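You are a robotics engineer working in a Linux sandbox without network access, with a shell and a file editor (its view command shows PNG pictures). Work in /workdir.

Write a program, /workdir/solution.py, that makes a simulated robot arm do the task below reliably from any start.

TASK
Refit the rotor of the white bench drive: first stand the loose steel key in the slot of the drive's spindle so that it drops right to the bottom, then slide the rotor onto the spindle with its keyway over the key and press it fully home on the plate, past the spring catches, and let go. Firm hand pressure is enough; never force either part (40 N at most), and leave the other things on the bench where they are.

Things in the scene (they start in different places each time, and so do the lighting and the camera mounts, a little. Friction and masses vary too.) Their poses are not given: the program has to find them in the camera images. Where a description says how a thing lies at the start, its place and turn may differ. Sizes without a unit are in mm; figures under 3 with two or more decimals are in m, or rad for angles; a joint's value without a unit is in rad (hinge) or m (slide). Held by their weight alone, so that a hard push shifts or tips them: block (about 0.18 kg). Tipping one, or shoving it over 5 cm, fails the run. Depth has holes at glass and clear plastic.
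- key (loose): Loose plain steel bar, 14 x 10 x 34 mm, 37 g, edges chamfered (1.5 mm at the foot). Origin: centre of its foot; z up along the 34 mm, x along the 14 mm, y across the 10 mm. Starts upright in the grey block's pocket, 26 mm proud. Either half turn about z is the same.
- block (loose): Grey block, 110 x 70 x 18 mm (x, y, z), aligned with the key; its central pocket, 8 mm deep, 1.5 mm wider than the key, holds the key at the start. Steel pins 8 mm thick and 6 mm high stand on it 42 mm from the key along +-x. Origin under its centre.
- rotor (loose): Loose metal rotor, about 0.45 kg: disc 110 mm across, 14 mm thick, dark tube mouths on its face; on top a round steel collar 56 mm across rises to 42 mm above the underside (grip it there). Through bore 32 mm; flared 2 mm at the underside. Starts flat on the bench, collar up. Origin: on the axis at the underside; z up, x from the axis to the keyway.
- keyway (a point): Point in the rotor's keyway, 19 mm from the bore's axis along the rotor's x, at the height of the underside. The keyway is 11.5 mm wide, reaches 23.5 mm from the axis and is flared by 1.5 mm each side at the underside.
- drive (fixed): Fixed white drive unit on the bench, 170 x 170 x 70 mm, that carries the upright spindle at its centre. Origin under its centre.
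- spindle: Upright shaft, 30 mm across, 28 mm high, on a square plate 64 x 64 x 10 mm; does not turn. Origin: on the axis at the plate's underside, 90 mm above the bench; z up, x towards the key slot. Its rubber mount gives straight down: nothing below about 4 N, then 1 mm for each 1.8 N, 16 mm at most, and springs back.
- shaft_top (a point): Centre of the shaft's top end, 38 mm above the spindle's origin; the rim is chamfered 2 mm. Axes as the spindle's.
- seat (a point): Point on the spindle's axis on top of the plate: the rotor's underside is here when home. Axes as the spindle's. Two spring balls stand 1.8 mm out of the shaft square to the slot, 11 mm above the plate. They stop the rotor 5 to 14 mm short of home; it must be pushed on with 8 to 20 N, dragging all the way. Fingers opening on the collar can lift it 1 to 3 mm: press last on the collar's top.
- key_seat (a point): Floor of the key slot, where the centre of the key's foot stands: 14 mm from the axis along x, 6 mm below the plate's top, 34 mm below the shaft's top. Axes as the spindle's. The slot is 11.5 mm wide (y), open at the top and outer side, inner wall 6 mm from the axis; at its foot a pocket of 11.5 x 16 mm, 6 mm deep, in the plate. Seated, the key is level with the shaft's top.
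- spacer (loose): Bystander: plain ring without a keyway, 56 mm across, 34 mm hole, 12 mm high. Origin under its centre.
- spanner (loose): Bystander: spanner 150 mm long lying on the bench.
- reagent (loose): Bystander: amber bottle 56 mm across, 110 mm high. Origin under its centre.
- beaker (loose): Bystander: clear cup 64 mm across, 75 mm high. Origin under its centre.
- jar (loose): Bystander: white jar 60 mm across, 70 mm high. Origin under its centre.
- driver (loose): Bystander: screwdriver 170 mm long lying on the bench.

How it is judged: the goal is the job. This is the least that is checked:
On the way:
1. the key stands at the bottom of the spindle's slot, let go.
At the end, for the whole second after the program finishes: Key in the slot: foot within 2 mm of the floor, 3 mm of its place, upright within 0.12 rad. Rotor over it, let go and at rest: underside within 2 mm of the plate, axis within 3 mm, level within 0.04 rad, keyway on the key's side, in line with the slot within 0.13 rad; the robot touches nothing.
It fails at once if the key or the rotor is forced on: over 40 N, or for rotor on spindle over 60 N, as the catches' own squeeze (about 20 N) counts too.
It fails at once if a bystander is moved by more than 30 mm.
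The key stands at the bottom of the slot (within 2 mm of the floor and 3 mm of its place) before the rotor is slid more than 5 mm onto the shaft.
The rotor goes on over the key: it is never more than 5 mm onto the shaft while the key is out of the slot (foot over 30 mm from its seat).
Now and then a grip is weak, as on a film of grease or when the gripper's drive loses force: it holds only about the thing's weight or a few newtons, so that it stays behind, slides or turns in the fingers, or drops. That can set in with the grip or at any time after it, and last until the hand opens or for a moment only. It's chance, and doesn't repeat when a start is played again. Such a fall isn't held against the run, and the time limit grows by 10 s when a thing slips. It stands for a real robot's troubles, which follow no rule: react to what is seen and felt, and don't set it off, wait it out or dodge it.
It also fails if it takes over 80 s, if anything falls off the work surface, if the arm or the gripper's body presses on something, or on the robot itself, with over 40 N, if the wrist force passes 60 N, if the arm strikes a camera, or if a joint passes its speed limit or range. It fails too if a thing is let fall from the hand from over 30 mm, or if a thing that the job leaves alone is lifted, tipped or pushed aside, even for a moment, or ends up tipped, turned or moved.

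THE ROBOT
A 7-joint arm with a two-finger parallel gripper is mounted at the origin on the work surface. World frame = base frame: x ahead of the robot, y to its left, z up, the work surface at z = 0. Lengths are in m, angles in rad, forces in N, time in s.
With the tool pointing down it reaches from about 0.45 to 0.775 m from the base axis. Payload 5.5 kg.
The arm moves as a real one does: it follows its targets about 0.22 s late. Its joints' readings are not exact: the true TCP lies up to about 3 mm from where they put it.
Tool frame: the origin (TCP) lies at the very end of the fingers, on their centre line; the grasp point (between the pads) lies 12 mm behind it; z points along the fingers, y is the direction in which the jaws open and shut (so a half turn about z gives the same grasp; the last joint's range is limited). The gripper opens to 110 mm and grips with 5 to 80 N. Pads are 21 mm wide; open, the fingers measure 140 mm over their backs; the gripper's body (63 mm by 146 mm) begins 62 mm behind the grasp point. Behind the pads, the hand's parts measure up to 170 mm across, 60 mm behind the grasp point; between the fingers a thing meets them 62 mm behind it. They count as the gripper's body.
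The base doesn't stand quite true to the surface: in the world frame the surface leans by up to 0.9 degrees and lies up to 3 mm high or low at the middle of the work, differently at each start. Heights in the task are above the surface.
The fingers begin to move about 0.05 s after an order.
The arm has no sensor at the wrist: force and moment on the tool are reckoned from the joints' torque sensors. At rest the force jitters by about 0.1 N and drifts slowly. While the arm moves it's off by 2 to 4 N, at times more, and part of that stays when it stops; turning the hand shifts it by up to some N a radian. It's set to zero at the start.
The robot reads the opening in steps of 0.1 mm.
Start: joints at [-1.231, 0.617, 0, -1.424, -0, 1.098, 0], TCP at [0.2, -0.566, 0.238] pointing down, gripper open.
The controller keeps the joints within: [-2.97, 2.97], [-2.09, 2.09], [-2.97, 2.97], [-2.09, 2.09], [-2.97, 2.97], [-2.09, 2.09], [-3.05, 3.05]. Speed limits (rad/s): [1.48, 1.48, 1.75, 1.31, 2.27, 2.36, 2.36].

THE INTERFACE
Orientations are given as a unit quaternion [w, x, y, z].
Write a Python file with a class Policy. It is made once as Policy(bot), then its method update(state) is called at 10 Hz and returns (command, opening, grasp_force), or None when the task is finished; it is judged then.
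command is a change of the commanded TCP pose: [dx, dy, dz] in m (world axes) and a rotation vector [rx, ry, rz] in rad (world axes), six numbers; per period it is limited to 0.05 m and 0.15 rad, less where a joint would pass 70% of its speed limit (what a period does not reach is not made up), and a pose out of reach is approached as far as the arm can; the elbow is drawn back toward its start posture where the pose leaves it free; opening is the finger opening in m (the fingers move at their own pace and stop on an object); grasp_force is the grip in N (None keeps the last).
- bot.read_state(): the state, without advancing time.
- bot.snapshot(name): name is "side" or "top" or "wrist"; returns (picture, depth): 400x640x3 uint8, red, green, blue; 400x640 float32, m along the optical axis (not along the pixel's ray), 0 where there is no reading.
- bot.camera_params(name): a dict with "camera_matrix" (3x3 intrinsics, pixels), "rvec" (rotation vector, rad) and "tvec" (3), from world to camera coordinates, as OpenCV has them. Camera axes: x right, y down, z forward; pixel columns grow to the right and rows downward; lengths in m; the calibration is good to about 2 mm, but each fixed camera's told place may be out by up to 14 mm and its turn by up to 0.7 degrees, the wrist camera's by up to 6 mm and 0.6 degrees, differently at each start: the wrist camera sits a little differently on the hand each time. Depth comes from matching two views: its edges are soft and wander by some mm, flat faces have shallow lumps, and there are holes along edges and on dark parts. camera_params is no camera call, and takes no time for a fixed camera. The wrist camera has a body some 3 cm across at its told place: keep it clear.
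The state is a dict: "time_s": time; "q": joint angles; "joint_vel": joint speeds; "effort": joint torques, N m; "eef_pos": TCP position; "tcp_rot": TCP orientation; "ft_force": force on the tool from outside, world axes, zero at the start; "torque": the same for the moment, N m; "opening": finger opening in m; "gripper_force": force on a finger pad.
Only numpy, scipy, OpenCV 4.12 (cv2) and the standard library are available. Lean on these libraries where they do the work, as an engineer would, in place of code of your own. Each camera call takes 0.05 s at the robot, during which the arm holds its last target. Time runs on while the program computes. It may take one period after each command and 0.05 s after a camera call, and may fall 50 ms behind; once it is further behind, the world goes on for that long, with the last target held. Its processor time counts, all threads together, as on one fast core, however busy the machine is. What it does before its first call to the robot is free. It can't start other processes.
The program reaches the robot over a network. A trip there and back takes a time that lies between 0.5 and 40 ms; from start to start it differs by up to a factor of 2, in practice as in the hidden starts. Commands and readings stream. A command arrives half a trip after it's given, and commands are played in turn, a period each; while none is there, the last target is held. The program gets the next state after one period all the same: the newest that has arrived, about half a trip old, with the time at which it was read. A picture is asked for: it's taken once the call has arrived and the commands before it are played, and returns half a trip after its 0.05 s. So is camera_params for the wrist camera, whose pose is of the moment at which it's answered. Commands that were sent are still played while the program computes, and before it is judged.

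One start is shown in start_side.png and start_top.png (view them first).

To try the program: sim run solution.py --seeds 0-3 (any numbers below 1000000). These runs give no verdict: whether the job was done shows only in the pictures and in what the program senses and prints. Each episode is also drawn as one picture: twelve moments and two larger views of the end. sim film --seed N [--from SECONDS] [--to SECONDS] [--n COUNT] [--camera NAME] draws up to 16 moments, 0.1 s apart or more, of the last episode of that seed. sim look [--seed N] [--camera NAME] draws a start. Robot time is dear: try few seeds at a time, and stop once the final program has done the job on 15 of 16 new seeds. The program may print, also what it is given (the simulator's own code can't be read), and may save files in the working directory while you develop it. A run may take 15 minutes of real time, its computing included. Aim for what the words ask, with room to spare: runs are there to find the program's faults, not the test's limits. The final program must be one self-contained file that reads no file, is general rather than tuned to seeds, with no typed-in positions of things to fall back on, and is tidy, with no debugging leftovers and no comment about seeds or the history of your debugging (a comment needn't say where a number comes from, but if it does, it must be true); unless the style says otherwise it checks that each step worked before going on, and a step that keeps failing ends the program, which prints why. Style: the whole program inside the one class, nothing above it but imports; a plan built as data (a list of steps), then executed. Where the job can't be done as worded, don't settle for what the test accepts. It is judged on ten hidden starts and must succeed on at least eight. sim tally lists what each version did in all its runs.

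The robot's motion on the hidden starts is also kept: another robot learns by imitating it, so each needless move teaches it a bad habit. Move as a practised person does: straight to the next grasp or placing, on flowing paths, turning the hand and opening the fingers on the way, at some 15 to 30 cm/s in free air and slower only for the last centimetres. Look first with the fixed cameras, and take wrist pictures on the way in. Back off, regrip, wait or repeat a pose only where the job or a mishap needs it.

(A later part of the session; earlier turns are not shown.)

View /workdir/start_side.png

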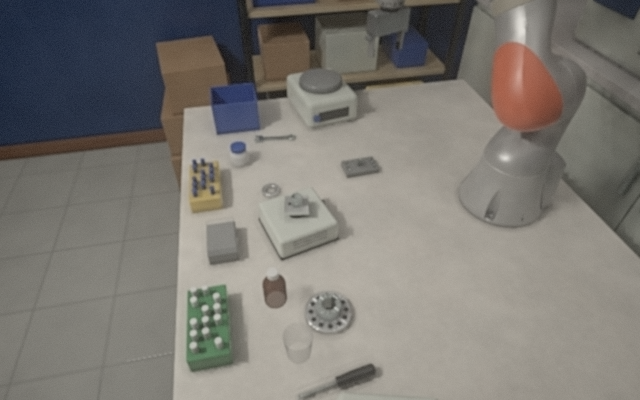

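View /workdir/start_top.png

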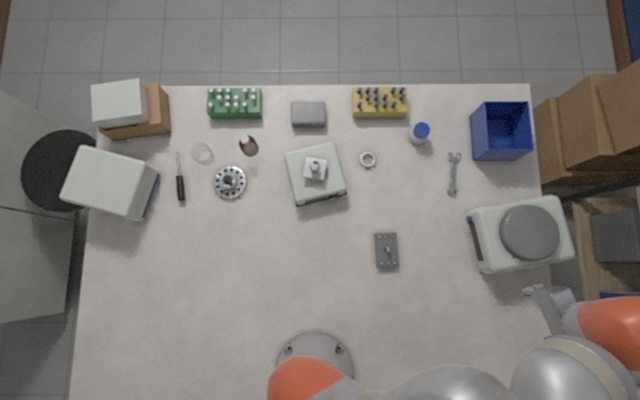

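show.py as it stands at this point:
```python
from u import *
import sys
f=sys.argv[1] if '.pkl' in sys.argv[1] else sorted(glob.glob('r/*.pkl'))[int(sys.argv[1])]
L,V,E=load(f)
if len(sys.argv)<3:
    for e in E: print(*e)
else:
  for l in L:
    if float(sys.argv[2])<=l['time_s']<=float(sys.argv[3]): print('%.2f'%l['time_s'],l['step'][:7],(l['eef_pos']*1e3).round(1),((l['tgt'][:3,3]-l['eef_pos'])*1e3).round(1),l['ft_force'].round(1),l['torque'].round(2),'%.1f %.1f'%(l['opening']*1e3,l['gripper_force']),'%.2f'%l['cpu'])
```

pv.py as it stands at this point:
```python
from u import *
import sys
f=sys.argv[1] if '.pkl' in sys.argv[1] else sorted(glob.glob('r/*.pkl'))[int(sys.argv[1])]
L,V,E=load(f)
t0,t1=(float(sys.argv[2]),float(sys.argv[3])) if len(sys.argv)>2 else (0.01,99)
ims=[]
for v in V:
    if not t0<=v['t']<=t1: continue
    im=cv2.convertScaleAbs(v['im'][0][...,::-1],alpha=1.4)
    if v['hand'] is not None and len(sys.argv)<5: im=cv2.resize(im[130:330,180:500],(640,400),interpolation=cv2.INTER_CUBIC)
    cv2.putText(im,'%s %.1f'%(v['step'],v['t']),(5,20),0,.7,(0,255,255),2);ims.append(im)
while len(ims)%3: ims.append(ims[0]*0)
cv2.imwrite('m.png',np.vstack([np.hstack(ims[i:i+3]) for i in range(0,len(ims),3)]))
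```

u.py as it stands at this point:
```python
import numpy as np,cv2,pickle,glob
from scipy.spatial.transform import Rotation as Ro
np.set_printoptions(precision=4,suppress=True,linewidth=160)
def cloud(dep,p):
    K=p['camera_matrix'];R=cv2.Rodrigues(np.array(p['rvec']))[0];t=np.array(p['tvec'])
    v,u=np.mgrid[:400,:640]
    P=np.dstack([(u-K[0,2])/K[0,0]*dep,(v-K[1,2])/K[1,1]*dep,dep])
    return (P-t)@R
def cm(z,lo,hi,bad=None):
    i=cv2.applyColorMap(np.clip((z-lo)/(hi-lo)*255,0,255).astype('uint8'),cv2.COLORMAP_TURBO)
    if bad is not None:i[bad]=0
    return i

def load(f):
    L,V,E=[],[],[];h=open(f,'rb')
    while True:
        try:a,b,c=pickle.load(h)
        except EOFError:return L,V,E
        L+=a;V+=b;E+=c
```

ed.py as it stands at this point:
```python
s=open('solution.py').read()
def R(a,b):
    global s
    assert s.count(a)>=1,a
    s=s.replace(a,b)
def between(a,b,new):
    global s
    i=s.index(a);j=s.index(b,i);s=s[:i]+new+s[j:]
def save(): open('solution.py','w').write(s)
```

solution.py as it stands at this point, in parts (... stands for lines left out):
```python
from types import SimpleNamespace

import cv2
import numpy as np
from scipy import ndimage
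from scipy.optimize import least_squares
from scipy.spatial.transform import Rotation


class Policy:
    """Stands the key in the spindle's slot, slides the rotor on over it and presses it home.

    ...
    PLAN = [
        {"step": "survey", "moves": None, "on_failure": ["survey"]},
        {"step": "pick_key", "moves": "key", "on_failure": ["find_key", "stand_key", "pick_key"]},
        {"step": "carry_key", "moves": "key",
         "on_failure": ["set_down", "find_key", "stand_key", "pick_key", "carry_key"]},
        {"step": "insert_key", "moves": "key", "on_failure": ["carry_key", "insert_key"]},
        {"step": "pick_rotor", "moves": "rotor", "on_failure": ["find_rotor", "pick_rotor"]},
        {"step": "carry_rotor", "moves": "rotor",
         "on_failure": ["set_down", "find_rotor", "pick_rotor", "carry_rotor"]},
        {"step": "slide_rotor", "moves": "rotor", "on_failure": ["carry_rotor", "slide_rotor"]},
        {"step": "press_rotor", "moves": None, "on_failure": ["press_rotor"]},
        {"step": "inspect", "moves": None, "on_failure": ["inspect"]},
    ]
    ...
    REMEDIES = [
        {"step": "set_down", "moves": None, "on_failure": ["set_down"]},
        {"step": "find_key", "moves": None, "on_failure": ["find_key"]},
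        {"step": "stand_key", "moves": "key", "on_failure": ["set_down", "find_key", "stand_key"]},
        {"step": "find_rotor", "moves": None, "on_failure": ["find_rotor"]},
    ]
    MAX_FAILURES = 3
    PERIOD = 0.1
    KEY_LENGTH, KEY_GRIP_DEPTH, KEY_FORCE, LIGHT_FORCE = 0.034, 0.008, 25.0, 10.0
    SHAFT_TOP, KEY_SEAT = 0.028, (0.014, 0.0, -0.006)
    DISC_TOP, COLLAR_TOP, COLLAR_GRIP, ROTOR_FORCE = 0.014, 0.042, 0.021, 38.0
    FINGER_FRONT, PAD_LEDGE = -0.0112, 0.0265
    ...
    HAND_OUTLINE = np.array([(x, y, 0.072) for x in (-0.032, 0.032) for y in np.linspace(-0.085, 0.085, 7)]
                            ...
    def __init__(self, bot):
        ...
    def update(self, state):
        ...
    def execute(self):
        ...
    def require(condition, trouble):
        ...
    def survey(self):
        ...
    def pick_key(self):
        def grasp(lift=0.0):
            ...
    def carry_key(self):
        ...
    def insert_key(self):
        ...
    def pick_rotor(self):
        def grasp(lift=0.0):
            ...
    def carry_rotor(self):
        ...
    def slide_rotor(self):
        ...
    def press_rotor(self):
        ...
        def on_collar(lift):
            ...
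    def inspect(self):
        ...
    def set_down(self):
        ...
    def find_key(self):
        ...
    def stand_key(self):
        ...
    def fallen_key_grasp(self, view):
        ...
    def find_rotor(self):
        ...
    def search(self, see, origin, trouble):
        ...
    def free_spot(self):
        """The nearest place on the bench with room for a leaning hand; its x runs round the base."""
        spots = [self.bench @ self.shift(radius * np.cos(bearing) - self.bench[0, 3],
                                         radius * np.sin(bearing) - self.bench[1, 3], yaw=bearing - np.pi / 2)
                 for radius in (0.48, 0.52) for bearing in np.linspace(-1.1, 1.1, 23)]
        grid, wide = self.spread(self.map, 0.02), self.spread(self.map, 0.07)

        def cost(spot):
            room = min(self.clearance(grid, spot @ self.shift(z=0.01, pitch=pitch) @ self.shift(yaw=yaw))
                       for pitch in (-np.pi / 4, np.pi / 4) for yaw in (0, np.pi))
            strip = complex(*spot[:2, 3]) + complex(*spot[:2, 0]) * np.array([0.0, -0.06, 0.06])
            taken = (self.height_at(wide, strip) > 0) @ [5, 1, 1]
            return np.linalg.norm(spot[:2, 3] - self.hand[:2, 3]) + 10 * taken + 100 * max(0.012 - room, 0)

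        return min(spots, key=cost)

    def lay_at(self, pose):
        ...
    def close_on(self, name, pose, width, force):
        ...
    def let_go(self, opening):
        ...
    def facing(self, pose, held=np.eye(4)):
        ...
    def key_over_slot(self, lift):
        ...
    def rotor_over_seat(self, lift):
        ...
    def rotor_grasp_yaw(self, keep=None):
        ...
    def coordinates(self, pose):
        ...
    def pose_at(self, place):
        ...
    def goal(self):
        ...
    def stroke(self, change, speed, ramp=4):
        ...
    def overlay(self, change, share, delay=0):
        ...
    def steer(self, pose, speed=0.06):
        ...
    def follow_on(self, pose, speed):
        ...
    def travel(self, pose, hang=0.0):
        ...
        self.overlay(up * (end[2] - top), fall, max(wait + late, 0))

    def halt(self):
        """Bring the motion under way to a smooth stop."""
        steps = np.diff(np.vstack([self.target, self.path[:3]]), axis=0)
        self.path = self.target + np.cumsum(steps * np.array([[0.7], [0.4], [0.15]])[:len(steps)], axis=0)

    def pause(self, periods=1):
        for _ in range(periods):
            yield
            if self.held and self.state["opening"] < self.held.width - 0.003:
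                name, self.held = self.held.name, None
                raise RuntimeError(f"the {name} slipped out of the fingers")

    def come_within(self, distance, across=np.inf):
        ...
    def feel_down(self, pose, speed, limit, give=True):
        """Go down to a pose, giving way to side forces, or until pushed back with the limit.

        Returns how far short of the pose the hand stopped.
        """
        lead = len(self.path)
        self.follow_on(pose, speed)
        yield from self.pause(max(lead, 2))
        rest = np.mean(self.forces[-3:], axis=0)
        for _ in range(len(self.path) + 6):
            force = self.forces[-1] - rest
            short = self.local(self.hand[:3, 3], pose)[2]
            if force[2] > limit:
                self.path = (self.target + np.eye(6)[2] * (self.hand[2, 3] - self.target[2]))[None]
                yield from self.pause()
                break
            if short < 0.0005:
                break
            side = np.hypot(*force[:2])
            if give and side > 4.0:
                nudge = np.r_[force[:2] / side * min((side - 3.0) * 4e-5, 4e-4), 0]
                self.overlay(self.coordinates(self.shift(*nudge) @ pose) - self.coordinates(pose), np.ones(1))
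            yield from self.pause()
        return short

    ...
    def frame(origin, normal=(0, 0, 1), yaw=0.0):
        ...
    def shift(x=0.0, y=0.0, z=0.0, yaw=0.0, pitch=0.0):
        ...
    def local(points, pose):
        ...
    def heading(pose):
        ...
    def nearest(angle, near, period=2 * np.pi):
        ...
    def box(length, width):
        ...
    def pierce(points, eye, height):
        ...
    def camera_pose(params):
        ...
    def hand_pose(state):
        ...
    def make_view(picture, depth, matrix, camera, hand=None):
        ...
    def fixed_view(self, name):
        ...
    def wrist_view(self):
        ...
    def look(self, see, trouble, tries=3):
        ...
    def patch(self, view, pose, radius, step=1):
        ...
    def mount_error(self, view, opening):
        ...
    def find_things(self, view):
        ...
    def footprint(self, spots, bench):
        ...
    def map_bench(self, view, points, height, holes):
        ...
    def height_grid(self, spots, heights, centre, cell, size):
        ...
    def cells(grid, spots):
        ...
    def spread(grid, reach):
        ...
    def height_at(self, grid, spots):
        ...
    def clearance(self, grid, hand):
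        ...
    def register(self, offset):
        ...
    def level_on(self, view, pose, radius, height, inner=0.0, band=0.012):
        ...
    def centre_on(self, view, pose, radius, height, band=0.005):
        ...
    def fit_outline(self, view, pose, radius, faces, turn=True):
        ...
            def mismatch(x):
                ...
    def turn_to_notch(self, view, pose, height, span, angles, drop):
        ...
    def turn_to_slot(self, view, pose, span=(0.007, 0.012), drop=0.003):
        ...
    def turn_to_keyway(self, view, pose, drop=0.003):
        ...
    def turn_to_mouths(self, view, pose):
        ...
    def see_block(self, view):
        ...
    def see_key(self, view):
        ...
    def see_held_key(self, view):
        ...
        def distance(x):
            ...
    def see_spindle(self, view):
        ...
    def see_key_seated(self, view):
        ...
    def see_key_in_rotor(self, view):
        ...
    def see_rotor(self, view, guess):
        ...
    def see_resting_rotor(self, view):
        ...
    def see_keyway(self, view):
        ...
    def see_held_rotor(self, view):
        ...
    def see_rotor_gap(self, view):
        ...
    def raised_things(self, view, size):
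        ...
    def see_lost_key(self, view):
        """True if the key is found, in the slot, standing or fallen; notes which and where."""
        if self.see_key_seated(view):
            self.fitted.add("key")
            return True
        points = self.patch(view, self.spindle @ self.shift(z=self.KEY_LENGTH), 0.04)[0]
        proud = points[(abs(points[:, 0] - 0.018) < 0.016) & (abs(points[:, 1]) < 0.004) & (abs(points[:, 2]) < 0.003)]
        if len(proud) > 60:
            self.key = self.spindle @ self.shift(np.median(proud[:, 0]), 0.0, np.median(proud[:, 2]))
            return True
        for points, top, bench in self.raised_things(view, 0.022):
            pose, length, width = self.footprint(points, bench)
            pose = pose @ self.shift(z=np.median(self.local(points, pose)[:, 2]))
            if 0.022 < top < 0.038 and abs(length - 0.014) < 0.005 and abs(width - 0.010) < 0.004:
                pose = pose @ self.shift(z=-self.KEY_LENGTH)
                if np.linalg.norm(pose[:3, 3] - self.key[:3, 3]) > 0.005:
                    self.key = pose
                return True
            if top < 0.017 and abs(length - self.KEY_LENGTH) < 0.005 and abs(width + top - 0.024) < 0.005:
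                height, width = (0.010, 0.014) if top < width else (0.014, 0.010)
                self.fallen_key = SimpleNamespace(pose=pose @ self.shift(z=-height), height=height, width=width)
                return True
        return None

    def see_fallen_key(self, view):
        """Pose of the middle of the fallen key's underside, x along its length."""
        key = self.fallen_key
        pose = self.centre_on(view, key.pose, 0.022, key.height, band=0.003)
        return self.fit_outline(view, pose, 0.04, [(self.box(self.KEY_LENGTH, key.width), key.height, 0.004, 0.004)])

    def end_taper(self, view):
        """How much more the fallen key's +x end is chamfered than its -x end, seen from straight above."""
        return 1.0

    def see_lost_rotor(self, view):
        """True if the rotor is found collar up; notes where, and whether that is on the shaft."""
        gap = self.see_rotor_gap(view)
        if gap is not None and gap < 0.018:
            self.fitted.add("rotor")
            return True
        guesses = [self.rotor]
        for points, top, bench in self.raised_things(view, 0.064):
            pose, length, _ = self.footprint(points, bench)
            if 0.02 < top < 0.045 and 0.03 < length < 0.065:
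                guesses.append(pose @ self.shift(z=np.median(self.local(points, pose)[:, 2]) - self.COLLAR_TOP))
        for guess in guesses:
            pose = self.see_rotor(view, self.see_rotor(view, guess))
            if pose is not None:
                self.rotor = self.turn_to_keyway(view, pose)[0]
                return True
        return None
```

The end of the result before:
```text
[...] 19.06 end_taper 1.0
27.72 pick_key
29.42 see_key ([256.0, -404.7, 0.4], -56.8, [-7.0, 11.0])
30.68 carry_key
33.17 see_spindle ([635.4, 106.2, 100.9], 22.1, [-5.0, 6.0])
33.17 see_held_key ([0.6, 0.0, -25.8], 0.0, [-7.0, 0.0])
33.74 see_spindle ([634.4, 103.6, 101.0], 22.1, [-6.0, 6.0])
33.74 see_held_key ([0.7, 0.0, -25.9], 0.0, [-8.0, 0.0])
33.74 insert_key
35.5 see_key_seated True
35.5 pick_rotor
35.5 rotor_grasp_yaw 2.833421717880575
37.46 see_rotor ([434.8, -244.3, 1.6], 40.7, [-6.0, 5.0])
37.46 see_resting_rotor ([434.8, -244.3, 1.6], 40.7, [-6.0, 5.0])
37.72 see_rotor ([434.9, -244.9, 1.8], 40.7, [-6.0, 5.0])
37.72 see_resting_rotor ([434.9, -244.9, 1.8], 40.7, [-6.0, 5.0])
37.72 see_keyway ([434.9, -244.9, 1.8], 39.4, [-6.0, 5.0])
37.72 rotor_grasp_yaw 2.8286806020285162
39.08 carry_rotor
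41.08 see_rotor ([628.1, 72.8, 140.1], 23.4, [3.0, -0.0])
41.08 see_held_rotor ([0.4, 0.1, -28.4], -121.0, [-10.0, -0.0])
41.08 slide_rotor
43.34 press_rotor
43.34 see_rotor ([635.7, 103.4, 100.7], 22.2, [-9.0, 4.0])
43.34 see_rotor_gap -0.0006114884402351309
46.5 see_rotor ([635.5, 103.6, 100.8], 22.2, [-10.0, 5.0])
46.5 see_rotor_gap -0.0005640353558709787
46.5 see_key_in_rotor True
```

```bash
cd /workdir; python3 show.py r/21959659748.pkl | tail -8; python3 show.py r/21959659748.pkl 6.5 10; python3 show.py r/21959699358.pkl | tail -32|cut -c1-100;  python3 show.py r/21959699358.pkl 8.6 10; python3 pv.py r/21959659748.pkl 6 20 f; cp m.png m1.png; python3 pv.py r/21959699358.pkl 7 10.2 f; python3 -c "
import cv2,numpy as np
cv2.imwrite('m.png',np.vstack([cv2.imread('m1.png'),cv2.imread('m.png')]))"
```

View /workdir/m.png

```text
6.64 find_key
7.04 see_key_seated None
7.04 see_lost_key True
7.04 stand_key
7.04 pick_key
8.46 see_key None
8.72 see_key None
8.98 see_key ([496.0, 8.0, 21.8], 168.8, [7.0, -15.0])
6.54 carry_k [600.2  99.1 163.5] [ -8.5 -82.3  17.3] [-2.8  1.   1.9] [-0.18 -0.34 -0.38] 7.5 0.0 0.00
6.64 find_ke [598.9  73.1 172.7] [-10.4 -74.    8.1] [-3.9  0.9  0.6] [-0.12 -0.61 -0.47] 0.9 0.0 0.00
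6.74 find_ke [596.3  47.3 177.3] [-10.  -58.3   3.5] [-2.7 -0.4  1. ] [-0.17 -0.32 -0.27] 7.3 0.0 0.00
6.84 find_ke [593.1  24.3 179.4] [ -7.5 -38.8   1.4] [-3.2  0.5  0.8] [-0.38 -0.32 -0.45] 29.9 0.0 0.00
6.94 find_ke [590.1   6.8 180.2] [ -4.5 -21.3   0.6] [-2.7 -1.1  0.1] [-0.19 -0.28 -0.21] 33.6 0.0 0.00
7.04 pick_ke [587.9  -4.4 180.6] [-3.1 -9.8  0.2] [-2.2 -0.4  1.6] [-0.31 -0.06 -0.25] 34.0 0.0 0.06
7.26 pick_ke [585.9 -13.  180.8] [-4.5 -0.2  0. ] [-2.1 -0.2  1. ] [-0.12 -0.12 -0.14] 34.0 0.0 0.00
7.36 pick_ke [585.4 -13.8 180.8] [-11.4   3.    0. ] [-2.7  0.5  1. ] [-0.18 -0.27 -0.25] 34.0 0.0 0.00
7.46 pick_ke [583.7 -13.7 180.8] [-21.2   6.4  -1.3] [-2.  -0.3  1.1] [-0.11 -0.17 -0.15] 34.0 0.0 0.00
7.56 pick_ke [579.9 -12.5 180.8] [-31.4   9.4  -6.7] [-1.5  0.7  2. ] [-0.29 -0.07 -0.27] 34.0 0.0 0.00
7.66 pick_ke [572.8 -10.4 180.2] [-39.2  11.4 -17. ] [-1.6  0.2  1.8] [-0.2  -0.17 -0.23] 34.0 0.0 0.00
7.76 pick_ke [562.5  -7.2 177.8] [-43.9  12.2 -29.4] [-1.5 -0.9  1.7] [ 0.03 -0.21 -0.02] 34.0 0.0 0.00
7.86 pick_ke [550.   -3.5 171.9] [-45.6  12.  -39.6] [-0.9 -1.3  2.6] [ 0.03 -0.01  0.07] 34.0 0.0 0.00
7.96 pick_ke [536.2   0.4 161.9] [-43.3  10.8 -45.8] [-2.9  0.2  1.4] [-0.09 -0.26 -0.19] 34.0 0.0 0.00
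8.06 pick_ke [522.1   4.2 148.7] [-36.7   8.7 -48.8] [-1.7  0.1  2.8] [-0.11  0.12 -0.05] 34.0 0.0 0.00
8.16 pick_ke [508.8   7.5 133.8] [-26.9   6.1 -48.7] [-2.7 -0.2  2.5] [-0.07  0.04 -0.07] 34.0 0.0 0.00
8.26 pick_ke [497.8  10.1 118.3] [-16.7   3.6 -43.9] [-2.9  1.   3.1] [-0.29  0.19 -0.23] 34.0 0.0 0.00
8.36 pick_ke [490.   11.9 102.9] [ -8.8   1.8 -34. ] [-3.6  0.3  1.9] [-0.14  0.01 -0.16] 34.0 0.0 0.00
8.46 pick_ke [485.3  12.9  89.4] [ -4.2   0.8 -21.8] [-2.9  0.1  0.9] [-0.12 -0.04 -0.12] 34.0 0.0 0.01
8.62 pick_ke [482.2  13.6  75.4] [-1.1  0.2 -7.8] [-3.1  0.4  1.2] [-0.17 -0.05 -0.2 ] 34.0 0.0 0.00
8.72 pick_ke [481.5  13.7  71.2] [-0.4  0.1 -3.6] [-3.3  0.3  1.4] [-0.14 -0.19 -0.23] 34.0 0.0 0.01
8.88 pick_ke [481.3  13.7  68.7] [-0.1  0.  -1.1] [-9.8  0.4 35.1] [-0.89  1.39 -0.35] 34.0 16.1 0.00
8.98 pick_ke [481.3  13.7  68.6] [ 0.8 -0.3 -2.2] [-13.9  -0.1  50. ] [-1.25  2.19 -0.42] 34.0 23.8 0.02
9.15 pick_ke [481.3  13.7  68.6] [ 3.6 -1.4 -5.9] [-17.1   0.2  61.3] [-1.45  2.92 -0.49] 34.0 29.5 0.00
0.0 turn_to_keyway_share 0.84
0.0 turn_to_keyway ([545.4, -310.8, -8.5], 140.7, [3.0, -16.0])
0.0 mount_error [-0.0039 -0.0004  0.0043]
0.0 pick_key
4.32 see_block ([340.8, 274.0, 3.1], 141.6, [1.0, -6.0])
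4.88 see_key ([342.6, 271.9, 14.4], 141.6, [1.0, -6.0])
6.04 carry_key
7.24 set_down
7.24 find_key
7.64 see_key_seated None
7.64 see_lost_key True
7.64 stand_key
7.64 pick_key
8.6 see_key ([549.8, -9.1, 95.9], 0.2, [3.0, -16.0])
9.77 find_key
10.17 see_key_seated None
10.17 see_lost_key True
10.17 stand_key
10.17 pick_key
10.17 see_key ([549.6, -9.0, 96.1], 0.2, [3.0, -16.0])
10.48 find_key
10.88 see_key_seated None
10.88 see_lost_key True
10.88 stand_key
10.88 pick_key
10.88 see_key ([549.5, -9.5, 96.2], 0.2, [3.0, -16.0])
12.1 find_key
12.5 see_key_seated None
12.5 see_lost_key True
12.5 stand_key
12.5 pick_key
12.5 see_key ([549.5, -9.4, 96.3], 0.2, [3.0, -16.0])
8.60 pick_ke [554.    0.7 157.3] [ 1.6 -8.5 -9.5] [-2.3 -1.8  1.1] [ 0.37 -0.67  0.44] 34.0 0.0 0.01
8.77 pick_ke [555.5  -5.7 151.1] [-1.  -2.5 -7.4] [-1.1 -0.2  1. ] [ 0.16 -0.32  0.23] 34.0 0.0 0.00
8.87 pick_ke [555.7  -6.9 149.4] [ -2.7  -1.8 -11.3] [-0.7 -0.2  1. ] [ 0.18 -0.22  0.13] 34.0 0.0 0.00
8.97 pick_ke [555.3  -7.6 147. ] [ -3.9  -1.6 -14.4] [-0.9 -1.3  0.9] [ 0.33 -0.24  0.11] 34.0 0.0 0.00
9.07 pick_ke [554.3  -8.1 143.3] [ -4.1  -1.4 -14.8] [-0.  -1.9  2.9] [ 0.78 -0.16 -0.06] 34.0 0.0 0.00
9.17 pick_ke [553.1  -8.5 138.6] [ -3.2  -1.1 -11.5] [-1.1 -0.4  2.9] [ 0.53 -0.34  0.15] 34.0 0.0 0.00
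9.27 pick_ke [551.8  -9.  134. ] [-1.9 -0.6 -6.8] [-1.5 -0.9  1.8] [ 0.54 -0.39  0.21] 34.0 0.0 0.00
9.37 pick_ke [550.8  -9.3 130.5] [-0.9 -0.3 -3.4] [-1.3 -1.3  1.8] [ 0.65 -0.35  0.15] 34.0 0.0 0.00
9.47 pick_ke [550.2  -9.5 128.6] [-0.4 -0.1 -1.4] [-1.5 -0.9  1.1] [ 0.43 -0.33  0.18] 34.0 0.0 0.00
9.57 pick_ke [550.   -9.6 127.7] [-0.1 -0.1 -0.6] [-1.6 -0.6  1. ] [ 0.31 -0.38  0.24] 34.0 0.0 0.00
9.67 pick_ke [549.9  -9.6 127.4] [-0.1 -0.  -0.2] [-1.7  5.2  2.3] [ 1.62 -0.34  0.21] 28.4 26.8 0.00
9.77 find_ke [550.   -9.5 127.3] [-0.1 -0.1 -0.2] [-2.2  0.3  4.2] [ 0.76 -0.22  0.21] 28.4 25.0 0.00
9.87 find_ke [549.9  -9.5 127.3] [-0.1 -0.1 -0.1] [-1.8 -1.9  0.6] [ 0.42 -0.38  0.21] 31.5 0.0 0.00
9.97 find_ke [549.9  -9.6 127.2] [-0. -0. -0.] [-1.9 -1.5  0.9] [ 0.47 -0.43  0.28] 33.7 0.0 0.00
```

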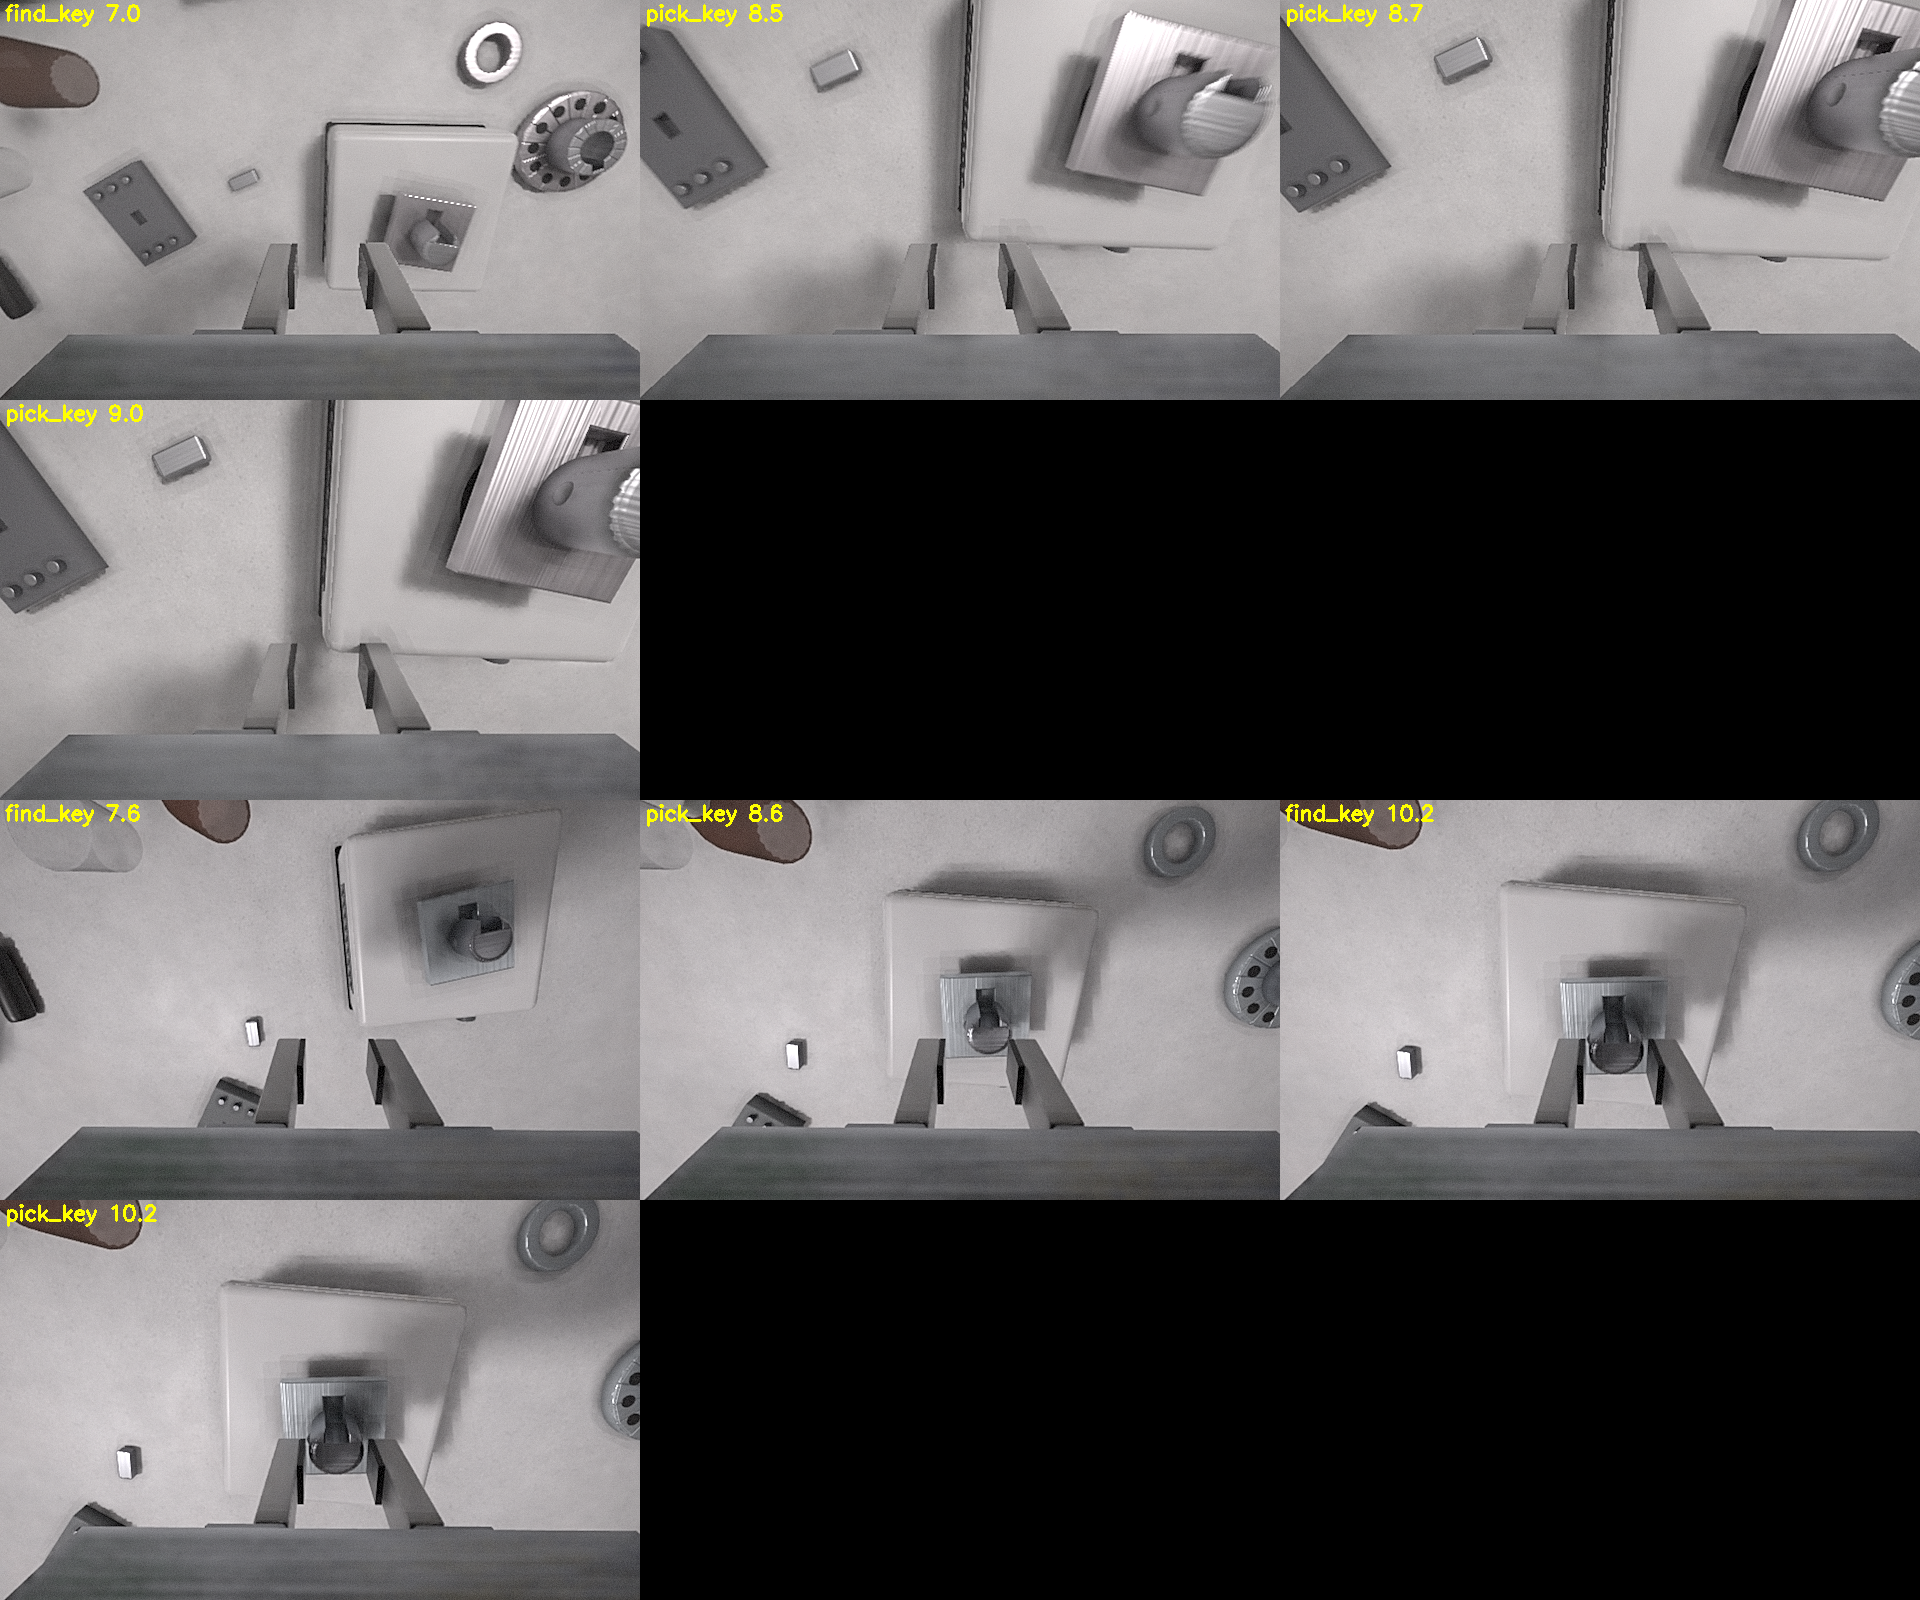

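```bash
cd /workdir; python3 show.py -1 39 41.2; cat > a6.py <<'E'
from u import *
from solution import Policy
from types import SimpleNamespace as N
import sys
S=Policy(None);rows=[]
for f in sorted(glob.glob('r/*.pkl')):
    if f<'r/2195':continue
    L,V,E=load(f);ts=[e[0] for e in E if e[1]=='end_taper'];r=[];r2=[];st=[]
    for v in V:
        if round(v['t'],2) not in ts or v['step']!='stand_key':continue
        w=S.make_view(*v['im'],v['K'],v['cam'],v['hand']);P=v['S']['key']
        if P[:3,0]@v['hand'][:3,0]<0:P=P@S.shift(yaw=np.pi)
        S.fallen_key=N(pose=P,height=.01,width=.014);P=S.fallen_key.pose=S.see_fallen_key(w)
        q=S.patch(w,P@S.shift(z=.01),.03)[0]*1e3;m=(abs(q[:,1])<4)&(q[:,2]>-6)
        st.append(S.end_taper(w))
        T=np.linalg.inv(w.camera)@P;c=w.matrix@T[:3,3];c=(c[:2]/c[2]).astype(int);win=np.s_[c[1]-42:c[1]+42,c[0]-21:c[0]+21]
        z=S.local(w.cloud,T)[...,2]
        r.append(cv2.resize(cv2.normalize(v['im'][0][win][...,::-1].copy(),None,0,255,cv2.NORM_MINMAX),None,fx=4.5,fy=4.5,interpolation=cv2.INTER_CUBIC));r2.append(cv2.resize(cm(z,-.002,.012,w.depth==0)[win],None,fx=4.5,fy=4.5,interpolation=0))
    if r: rows.append(np.hstack(r[:5]+r2[:5]));print(f,np.round(st,2))
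cv2.imwrite('m.png',np.vstack(rows[-5:]))
E
python3 a6.py
```

View /workdir/m.png

```text
39.08 carry_r [ 434.8 -244.8   22.9] [-0.   0.   2.4] [-1.8 -0.1  7.6] [ 0.13  0.37 -0.  ] 55.2 38.0 0.01
39.17 carry_r [ 434.8 -244.8   22.9] [-0.   0.  11.4] [-0.7 -0.6  2.3] [0.03 0.2  0.01] 55.2 38.0 0.00
39.27 carry_r [ 434.6 -244.7   23.7] [ 1.2  0.8 26.4] [ 0.8 -0.8 -5.8] [0.01 0.05 0.08] 55.2 38.0 0.00
39.38 carry_r [ 434.6 -244.7   27.8] [ 6.   4.4 40.6] [ 0.8 -1.3 -7.7] [0.16 0.04 0.08] 55.2 38.0 0.00
39.48 carry_r [ 435.1 -244.4   36.7] [15.7 12.5 49.9] [ 0.4 -0.2 -7.8] [0.09 0.1  0.1 ] 55.2 38.0 0.00
39.58 carry_r [ 437.3 -242.9   50.1] [29.  24.6 54.7] [ 0.5 -0.8 -7.8] [0.15 0.18 0.17] 55.2 38.0 0.00
39.67 carry_r [ 442.9 -238.7   66.2] [41.9 38.2 56.9] [-1.  -1.2 -5.9] [-0.01  0.14  0.03] 55.2 38.0 0.00
39.77 carry_r [ 452.8 -230.7   83.4] [50.7 50.3 57.9] [-1.2 -0.7 -7.1] [0.05 0.13 0.02] 55.0 38.0 0.00
39.88 carry_r [ 466.9 -218.4  101.2] [54.5 59.5 55.9] [-1.  -1.  -6.1] [ 0.02  0.04 -0.03] 55.0 38.0 0.00
39.98 carry_r [ 483.7 -202.4  119.1] [54.8 66.3 47.1] [-1.1 -1.7 -4.6] [-0.02  0.   -0.06] 55.0 38.0 0.00
40.08 carry_r [ 501.4 -183.7  136.3] [53.  71.7 32.4] [-0.4 -1.2 -3.5] [-0.08 -0.02 -0.05] 55.0 38.0 0.00
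40.17 carry_r [ 519.  -162.9  150.5] [50.4 76.2 18.2] [-0.2 -1.  -4.5] [ 0.09 -0.05 -0.03] 55.0 38.0 0.00
40.27 carry_r [ 535.8 -140.5  160. ] [47.2 80.3  8.8] [ 0.3  0.7 -2.8] [-0.14 -0.02 -0.01] 55.0 38.0 0.00
40.38 carry_r [ 551.8 -116.6  164.9] [43.7 84.1  3.8] [-0.6 -1.  -4.4] [ 0.   -0.06 -0.06] 55.0 38.0 0.00
40.48 carry_r [566.8 -91.5 167.1] [39.8 87.7  1.7] [-0.2 -1.5 -5.6] [ 0.15 -0.06 -0.  ] 55.0 38.0 0.00
40.58 carry_r [580.7 -65.3 167.9] [35.7 91.1  0.8] [ 0.2 -0.3 -4.3] [-0.04 -0.02  0.01] 55.0 38.0 0.00
40.67 carry_r [593.4 -37.8 168.3] [30.9 92.6  0.4] [ 0.3 -0.7 -4.9] [ 0.01 -0.03  0.  ] 55.0 38.0 0.00
40.77 carry_r [604.7  -9.4 168.5] [24.9 88.3  0.2] [ 0.1 -0.6 -5.4] [ 0.06 -0.07 -0.03] 55.0 38.0 0.00
40.88 carry_r [614.5  19.5 168.5] [18.1 75.4  0.2] [ 0.6  0.1 -4.5] [ 0.06 -0.06  0.01] 55.0 38.0 0.00
40.98 carry_r [622.3  46.9 168.6] [11.5 55.3 -1. ] [ 0.2  0.8 -4.4] [ 0.1  -0.07 -0.03] 55.0 38.0 0.00
41.08 slide_r [627.7  69.9 168.5] [ 6.4 34.1 -1.1] [ 0.6  2.  -3.9] [ 0.12 -0.04  0.01] 55.0 38.0 0.03
r/21959659749.pkl [1. 1. 1. 1. 1.]
r/21959777053.pkl [1. 1. 1. 1. 1.]
```

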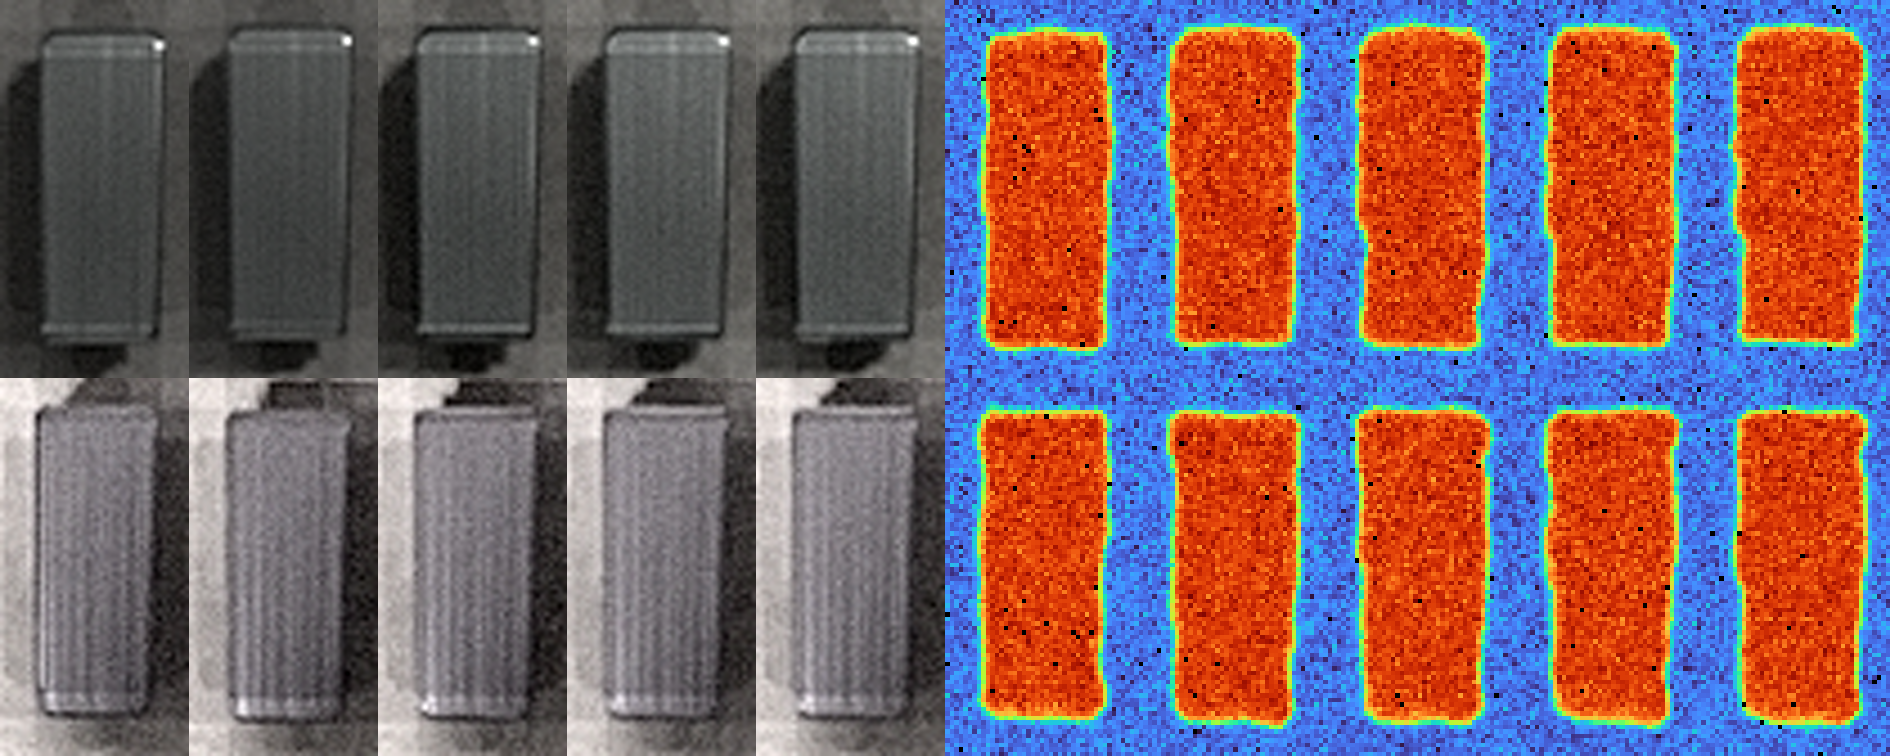

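```bash
cd /workdir; python3 - <<'E'
from ed import R,between,save
between("    def end_taper(","    def see_lost_rotor",'''    def end_taper(self, view):
        """How much more the fallen key's +x end is chamfered than its -x end, seen from straight above.

        Each end is located first, as depth edges wander; then its shoulder and corners are weighed.
        """
        key = self.fallen_key
        points, _, eye = self.patch(view, key.pose @ self.shift(z=key.height), 0.03)
        spots = 1e3 * self.pierce(points, eye, 0.0)
        along, across = np.meshgrid(np.arange(-22, 22.1, 0.25), np.arange(-11, 11.1, 0.25), indexing="ij")
        solid = 1 + griddata((spots.real, spots.imag), points[:, 2] / key.height, (along, across), fill_value=-1)
        missing = []
        for sign in (1, -1):
            run = sign * along
            waist = (run > 10) & (run < 13) & (solid > 0.5)
            middle, half = across[waist].mean(), np.percentile(across[waist], 98) - across[waist].mean()
            end = 12 + 10 * np.mean(solid[(run > 12) & (abs(across - middle) < half - 2.5)] > 0.5)
            shoulder = (abs(end - run - 1.3) < 0.7) & (abs(across - middle) < half - 0.3)
            missing.append(1 - solid[shoulder].mean())
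        return missing[0] - missing[1]

''')
R("from scipy.optimize","from scipy.interpolate import griddata\nfrom scipy.optimize")
between("        if self.see_key_seated(view):","    def see_fallen_key",'''        spindle = self.see_spindle(view)
        if spindle is not None:
            self.spindle = spindle
            if self.see_key_seated(view):
                self.fitted.add("key")
                return True
            x, y, z = self.patch(view, spindle @ self.shift(z=self.KEY_LENGTH), 0.04)[0].T
            proud = (abs(x - 0.018) < 0.014) & (abs(y) < 0.004) & (abs(z) < 0.003)
            if proud.sum() > 40:
                self.key = spindle @ self.shift(np.median(x[proud]), 0.0, np.median(z[proud]))
                return True
        for points, top, bench in self.raised_things(view, 0.022):
            pose, length, width = self.footprint(points, bench)
            pose = pose @ self.shift(z=np.median(self.local(points, pose)[:, 2]))
            if not self.stands_alone(view, pose, length, width):
                continue
            if 0.022 < top < 0.038 and abs(length - 0.014) < 0.005 and abs(width - 0.010) < 0.004:
                pose = pose @ self.shift(z=-self.KEY_LENGTH)
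                if np.linalg.norm(pose[:3, 3] - self.key[:3, 3]) > 0.005:
                    self.key = pose
                return True
            if top < 0.017 and abs(length - self.KEY_LENGTH) < 0.005 and abs(width + top - 0.024) < 0.005:
                height, width = (0.010, 0.014) if top < width else (0.014, 0.010)
                self.fallen_key = SimpleNamespace(pose=pose @ self.shift(z=-height), height=height, width=width)
                return True
        return None

    def stands_alone(self, view, top, length, width):
        """Whether a rectangular top has lower ground all round, unlike the corner of something larger."""
        points = self.patch(view, top, 0.035)[0]
        outside = self.box(length, width)(points[:, 0] + 1j * points[:, 1])
        around = points[(outside > 0.002) & (outside < 0.006) & (points[:, 2] < 0.03), 2]
        return len(around) > 30 and np.mean(around > -0.003) < 0.1

''')
R('''        for _ in range(periods):
            yield
''','''        """Let the motion run, watching for a bump and for the loss of the held part."""
        for _ in range(periods):
            yield
            if self.forces[-1][2] - self.forces[-2][2] > 15.0:
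                self.stop_above(0.005)
                yield
                raise RuntimeError("the hand bumped into something")
''')
R('''                self.path = (self.target + np.eye(6)[2] * (self.hand[2, 3] - self.target[2]))[None]
''','''                self.stop_above(0.0)
''')
R('''    def pause(self''','''    def stop_above(self, lift):
        """Cancel the descent at once, setting the target this far above where the hand is."""
        self.path = self.target[None].copy()
        self.path[0, 2] = self.hand[2, 3] + lift

    def pause(self''')
R("for radius in (0.48, 0.52)","for radius in (0.45, 0.49, 0.53)")
save()
E
time python3 a6.py
cat > a7.py <<'E'
from u import *
from solution import Policy
import time
S=Policy(None)
for f in sorted(glob.glob('r/*.pkl')):
    if f<'r/218':continue
    L,V,E=load(f)
    for v in V:
        if v['step']!='find_key':continue
        w=S.make_view(*v['im'],v['K'],v['cam'],v['hand']);S.mount=np.linalg.inv(v['hand'])@v['cam'];S.fallen_key=None;S.fitted=set()
        S.key,S.spindle=v['S']['key'],v['S']['spindle'];r=S.see_lost_key(w)
        print(f,round(v['t'],1),r,S.fitted,(S.fallen_key.pose[:3,3],S.fallen_key.width) if S.fallen_key else ('stand',S.key[:3,3]) if r else '')
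E
python3 a7.py
```

```text
r/21959659749.pkl [-0.05 -0.07 -0.07 -0.06 -0.08]
r/21959777053.pkl [0.07 0.04 0.05 0.08 0.11]
r/21834980287.pkl 7.3 True set() (array([0.4605, 0.2231, 0.0051]), 0.014)
r/21834980288.pkl 7.5 True set() (array([ 0.5407,  0.2448, -0.0041]), 0.014)
r/21834980351.pkl 7.3 True set() (array([0.5432, 0.2883, 0.0008]), 0.014)
r/21834980351.pkl 8.6 True set() (array([0.5432, 0.2876, 0.0003]), 0.014)
r/21834980485.pkl 7.4 None set() 
r/21834980485.pkl 9.5 True set() (array([0.4031, 0.2314, 0.0033]), 0.014)
r/21959659748.pkl 7.0 True set() (array([ 0.6054,  0.0876, -0.0008]), 0.014)
r/21959659749.pkl 7.3 True set() (array([0.5596, 0.2603, 0.0022]), 0.014)
r/21959699358.pkl 7.6 True set() (array([0.4668, 0.2029, 0.0037]), 0.014)
r/21959699358.pkl 10.2 True set() (array([0.4687, 0.2024, 0.0028]), 0.014)
r/21959699358.pkl 10.9 True set() (array([0.4686, 0.2022, 0.0028]), 0.014)
r/21959699358.pkl 12.5 True set() (array([0.469 , 0.203 , 0.0029]), 0.014)
r/21959777053.pkl 7.8 True set() (array([ 0.5258,  0.2773, -0.0006]), 0.014)

real	0m2.131s
user	0m4.140s
sys	0m0.113s
```

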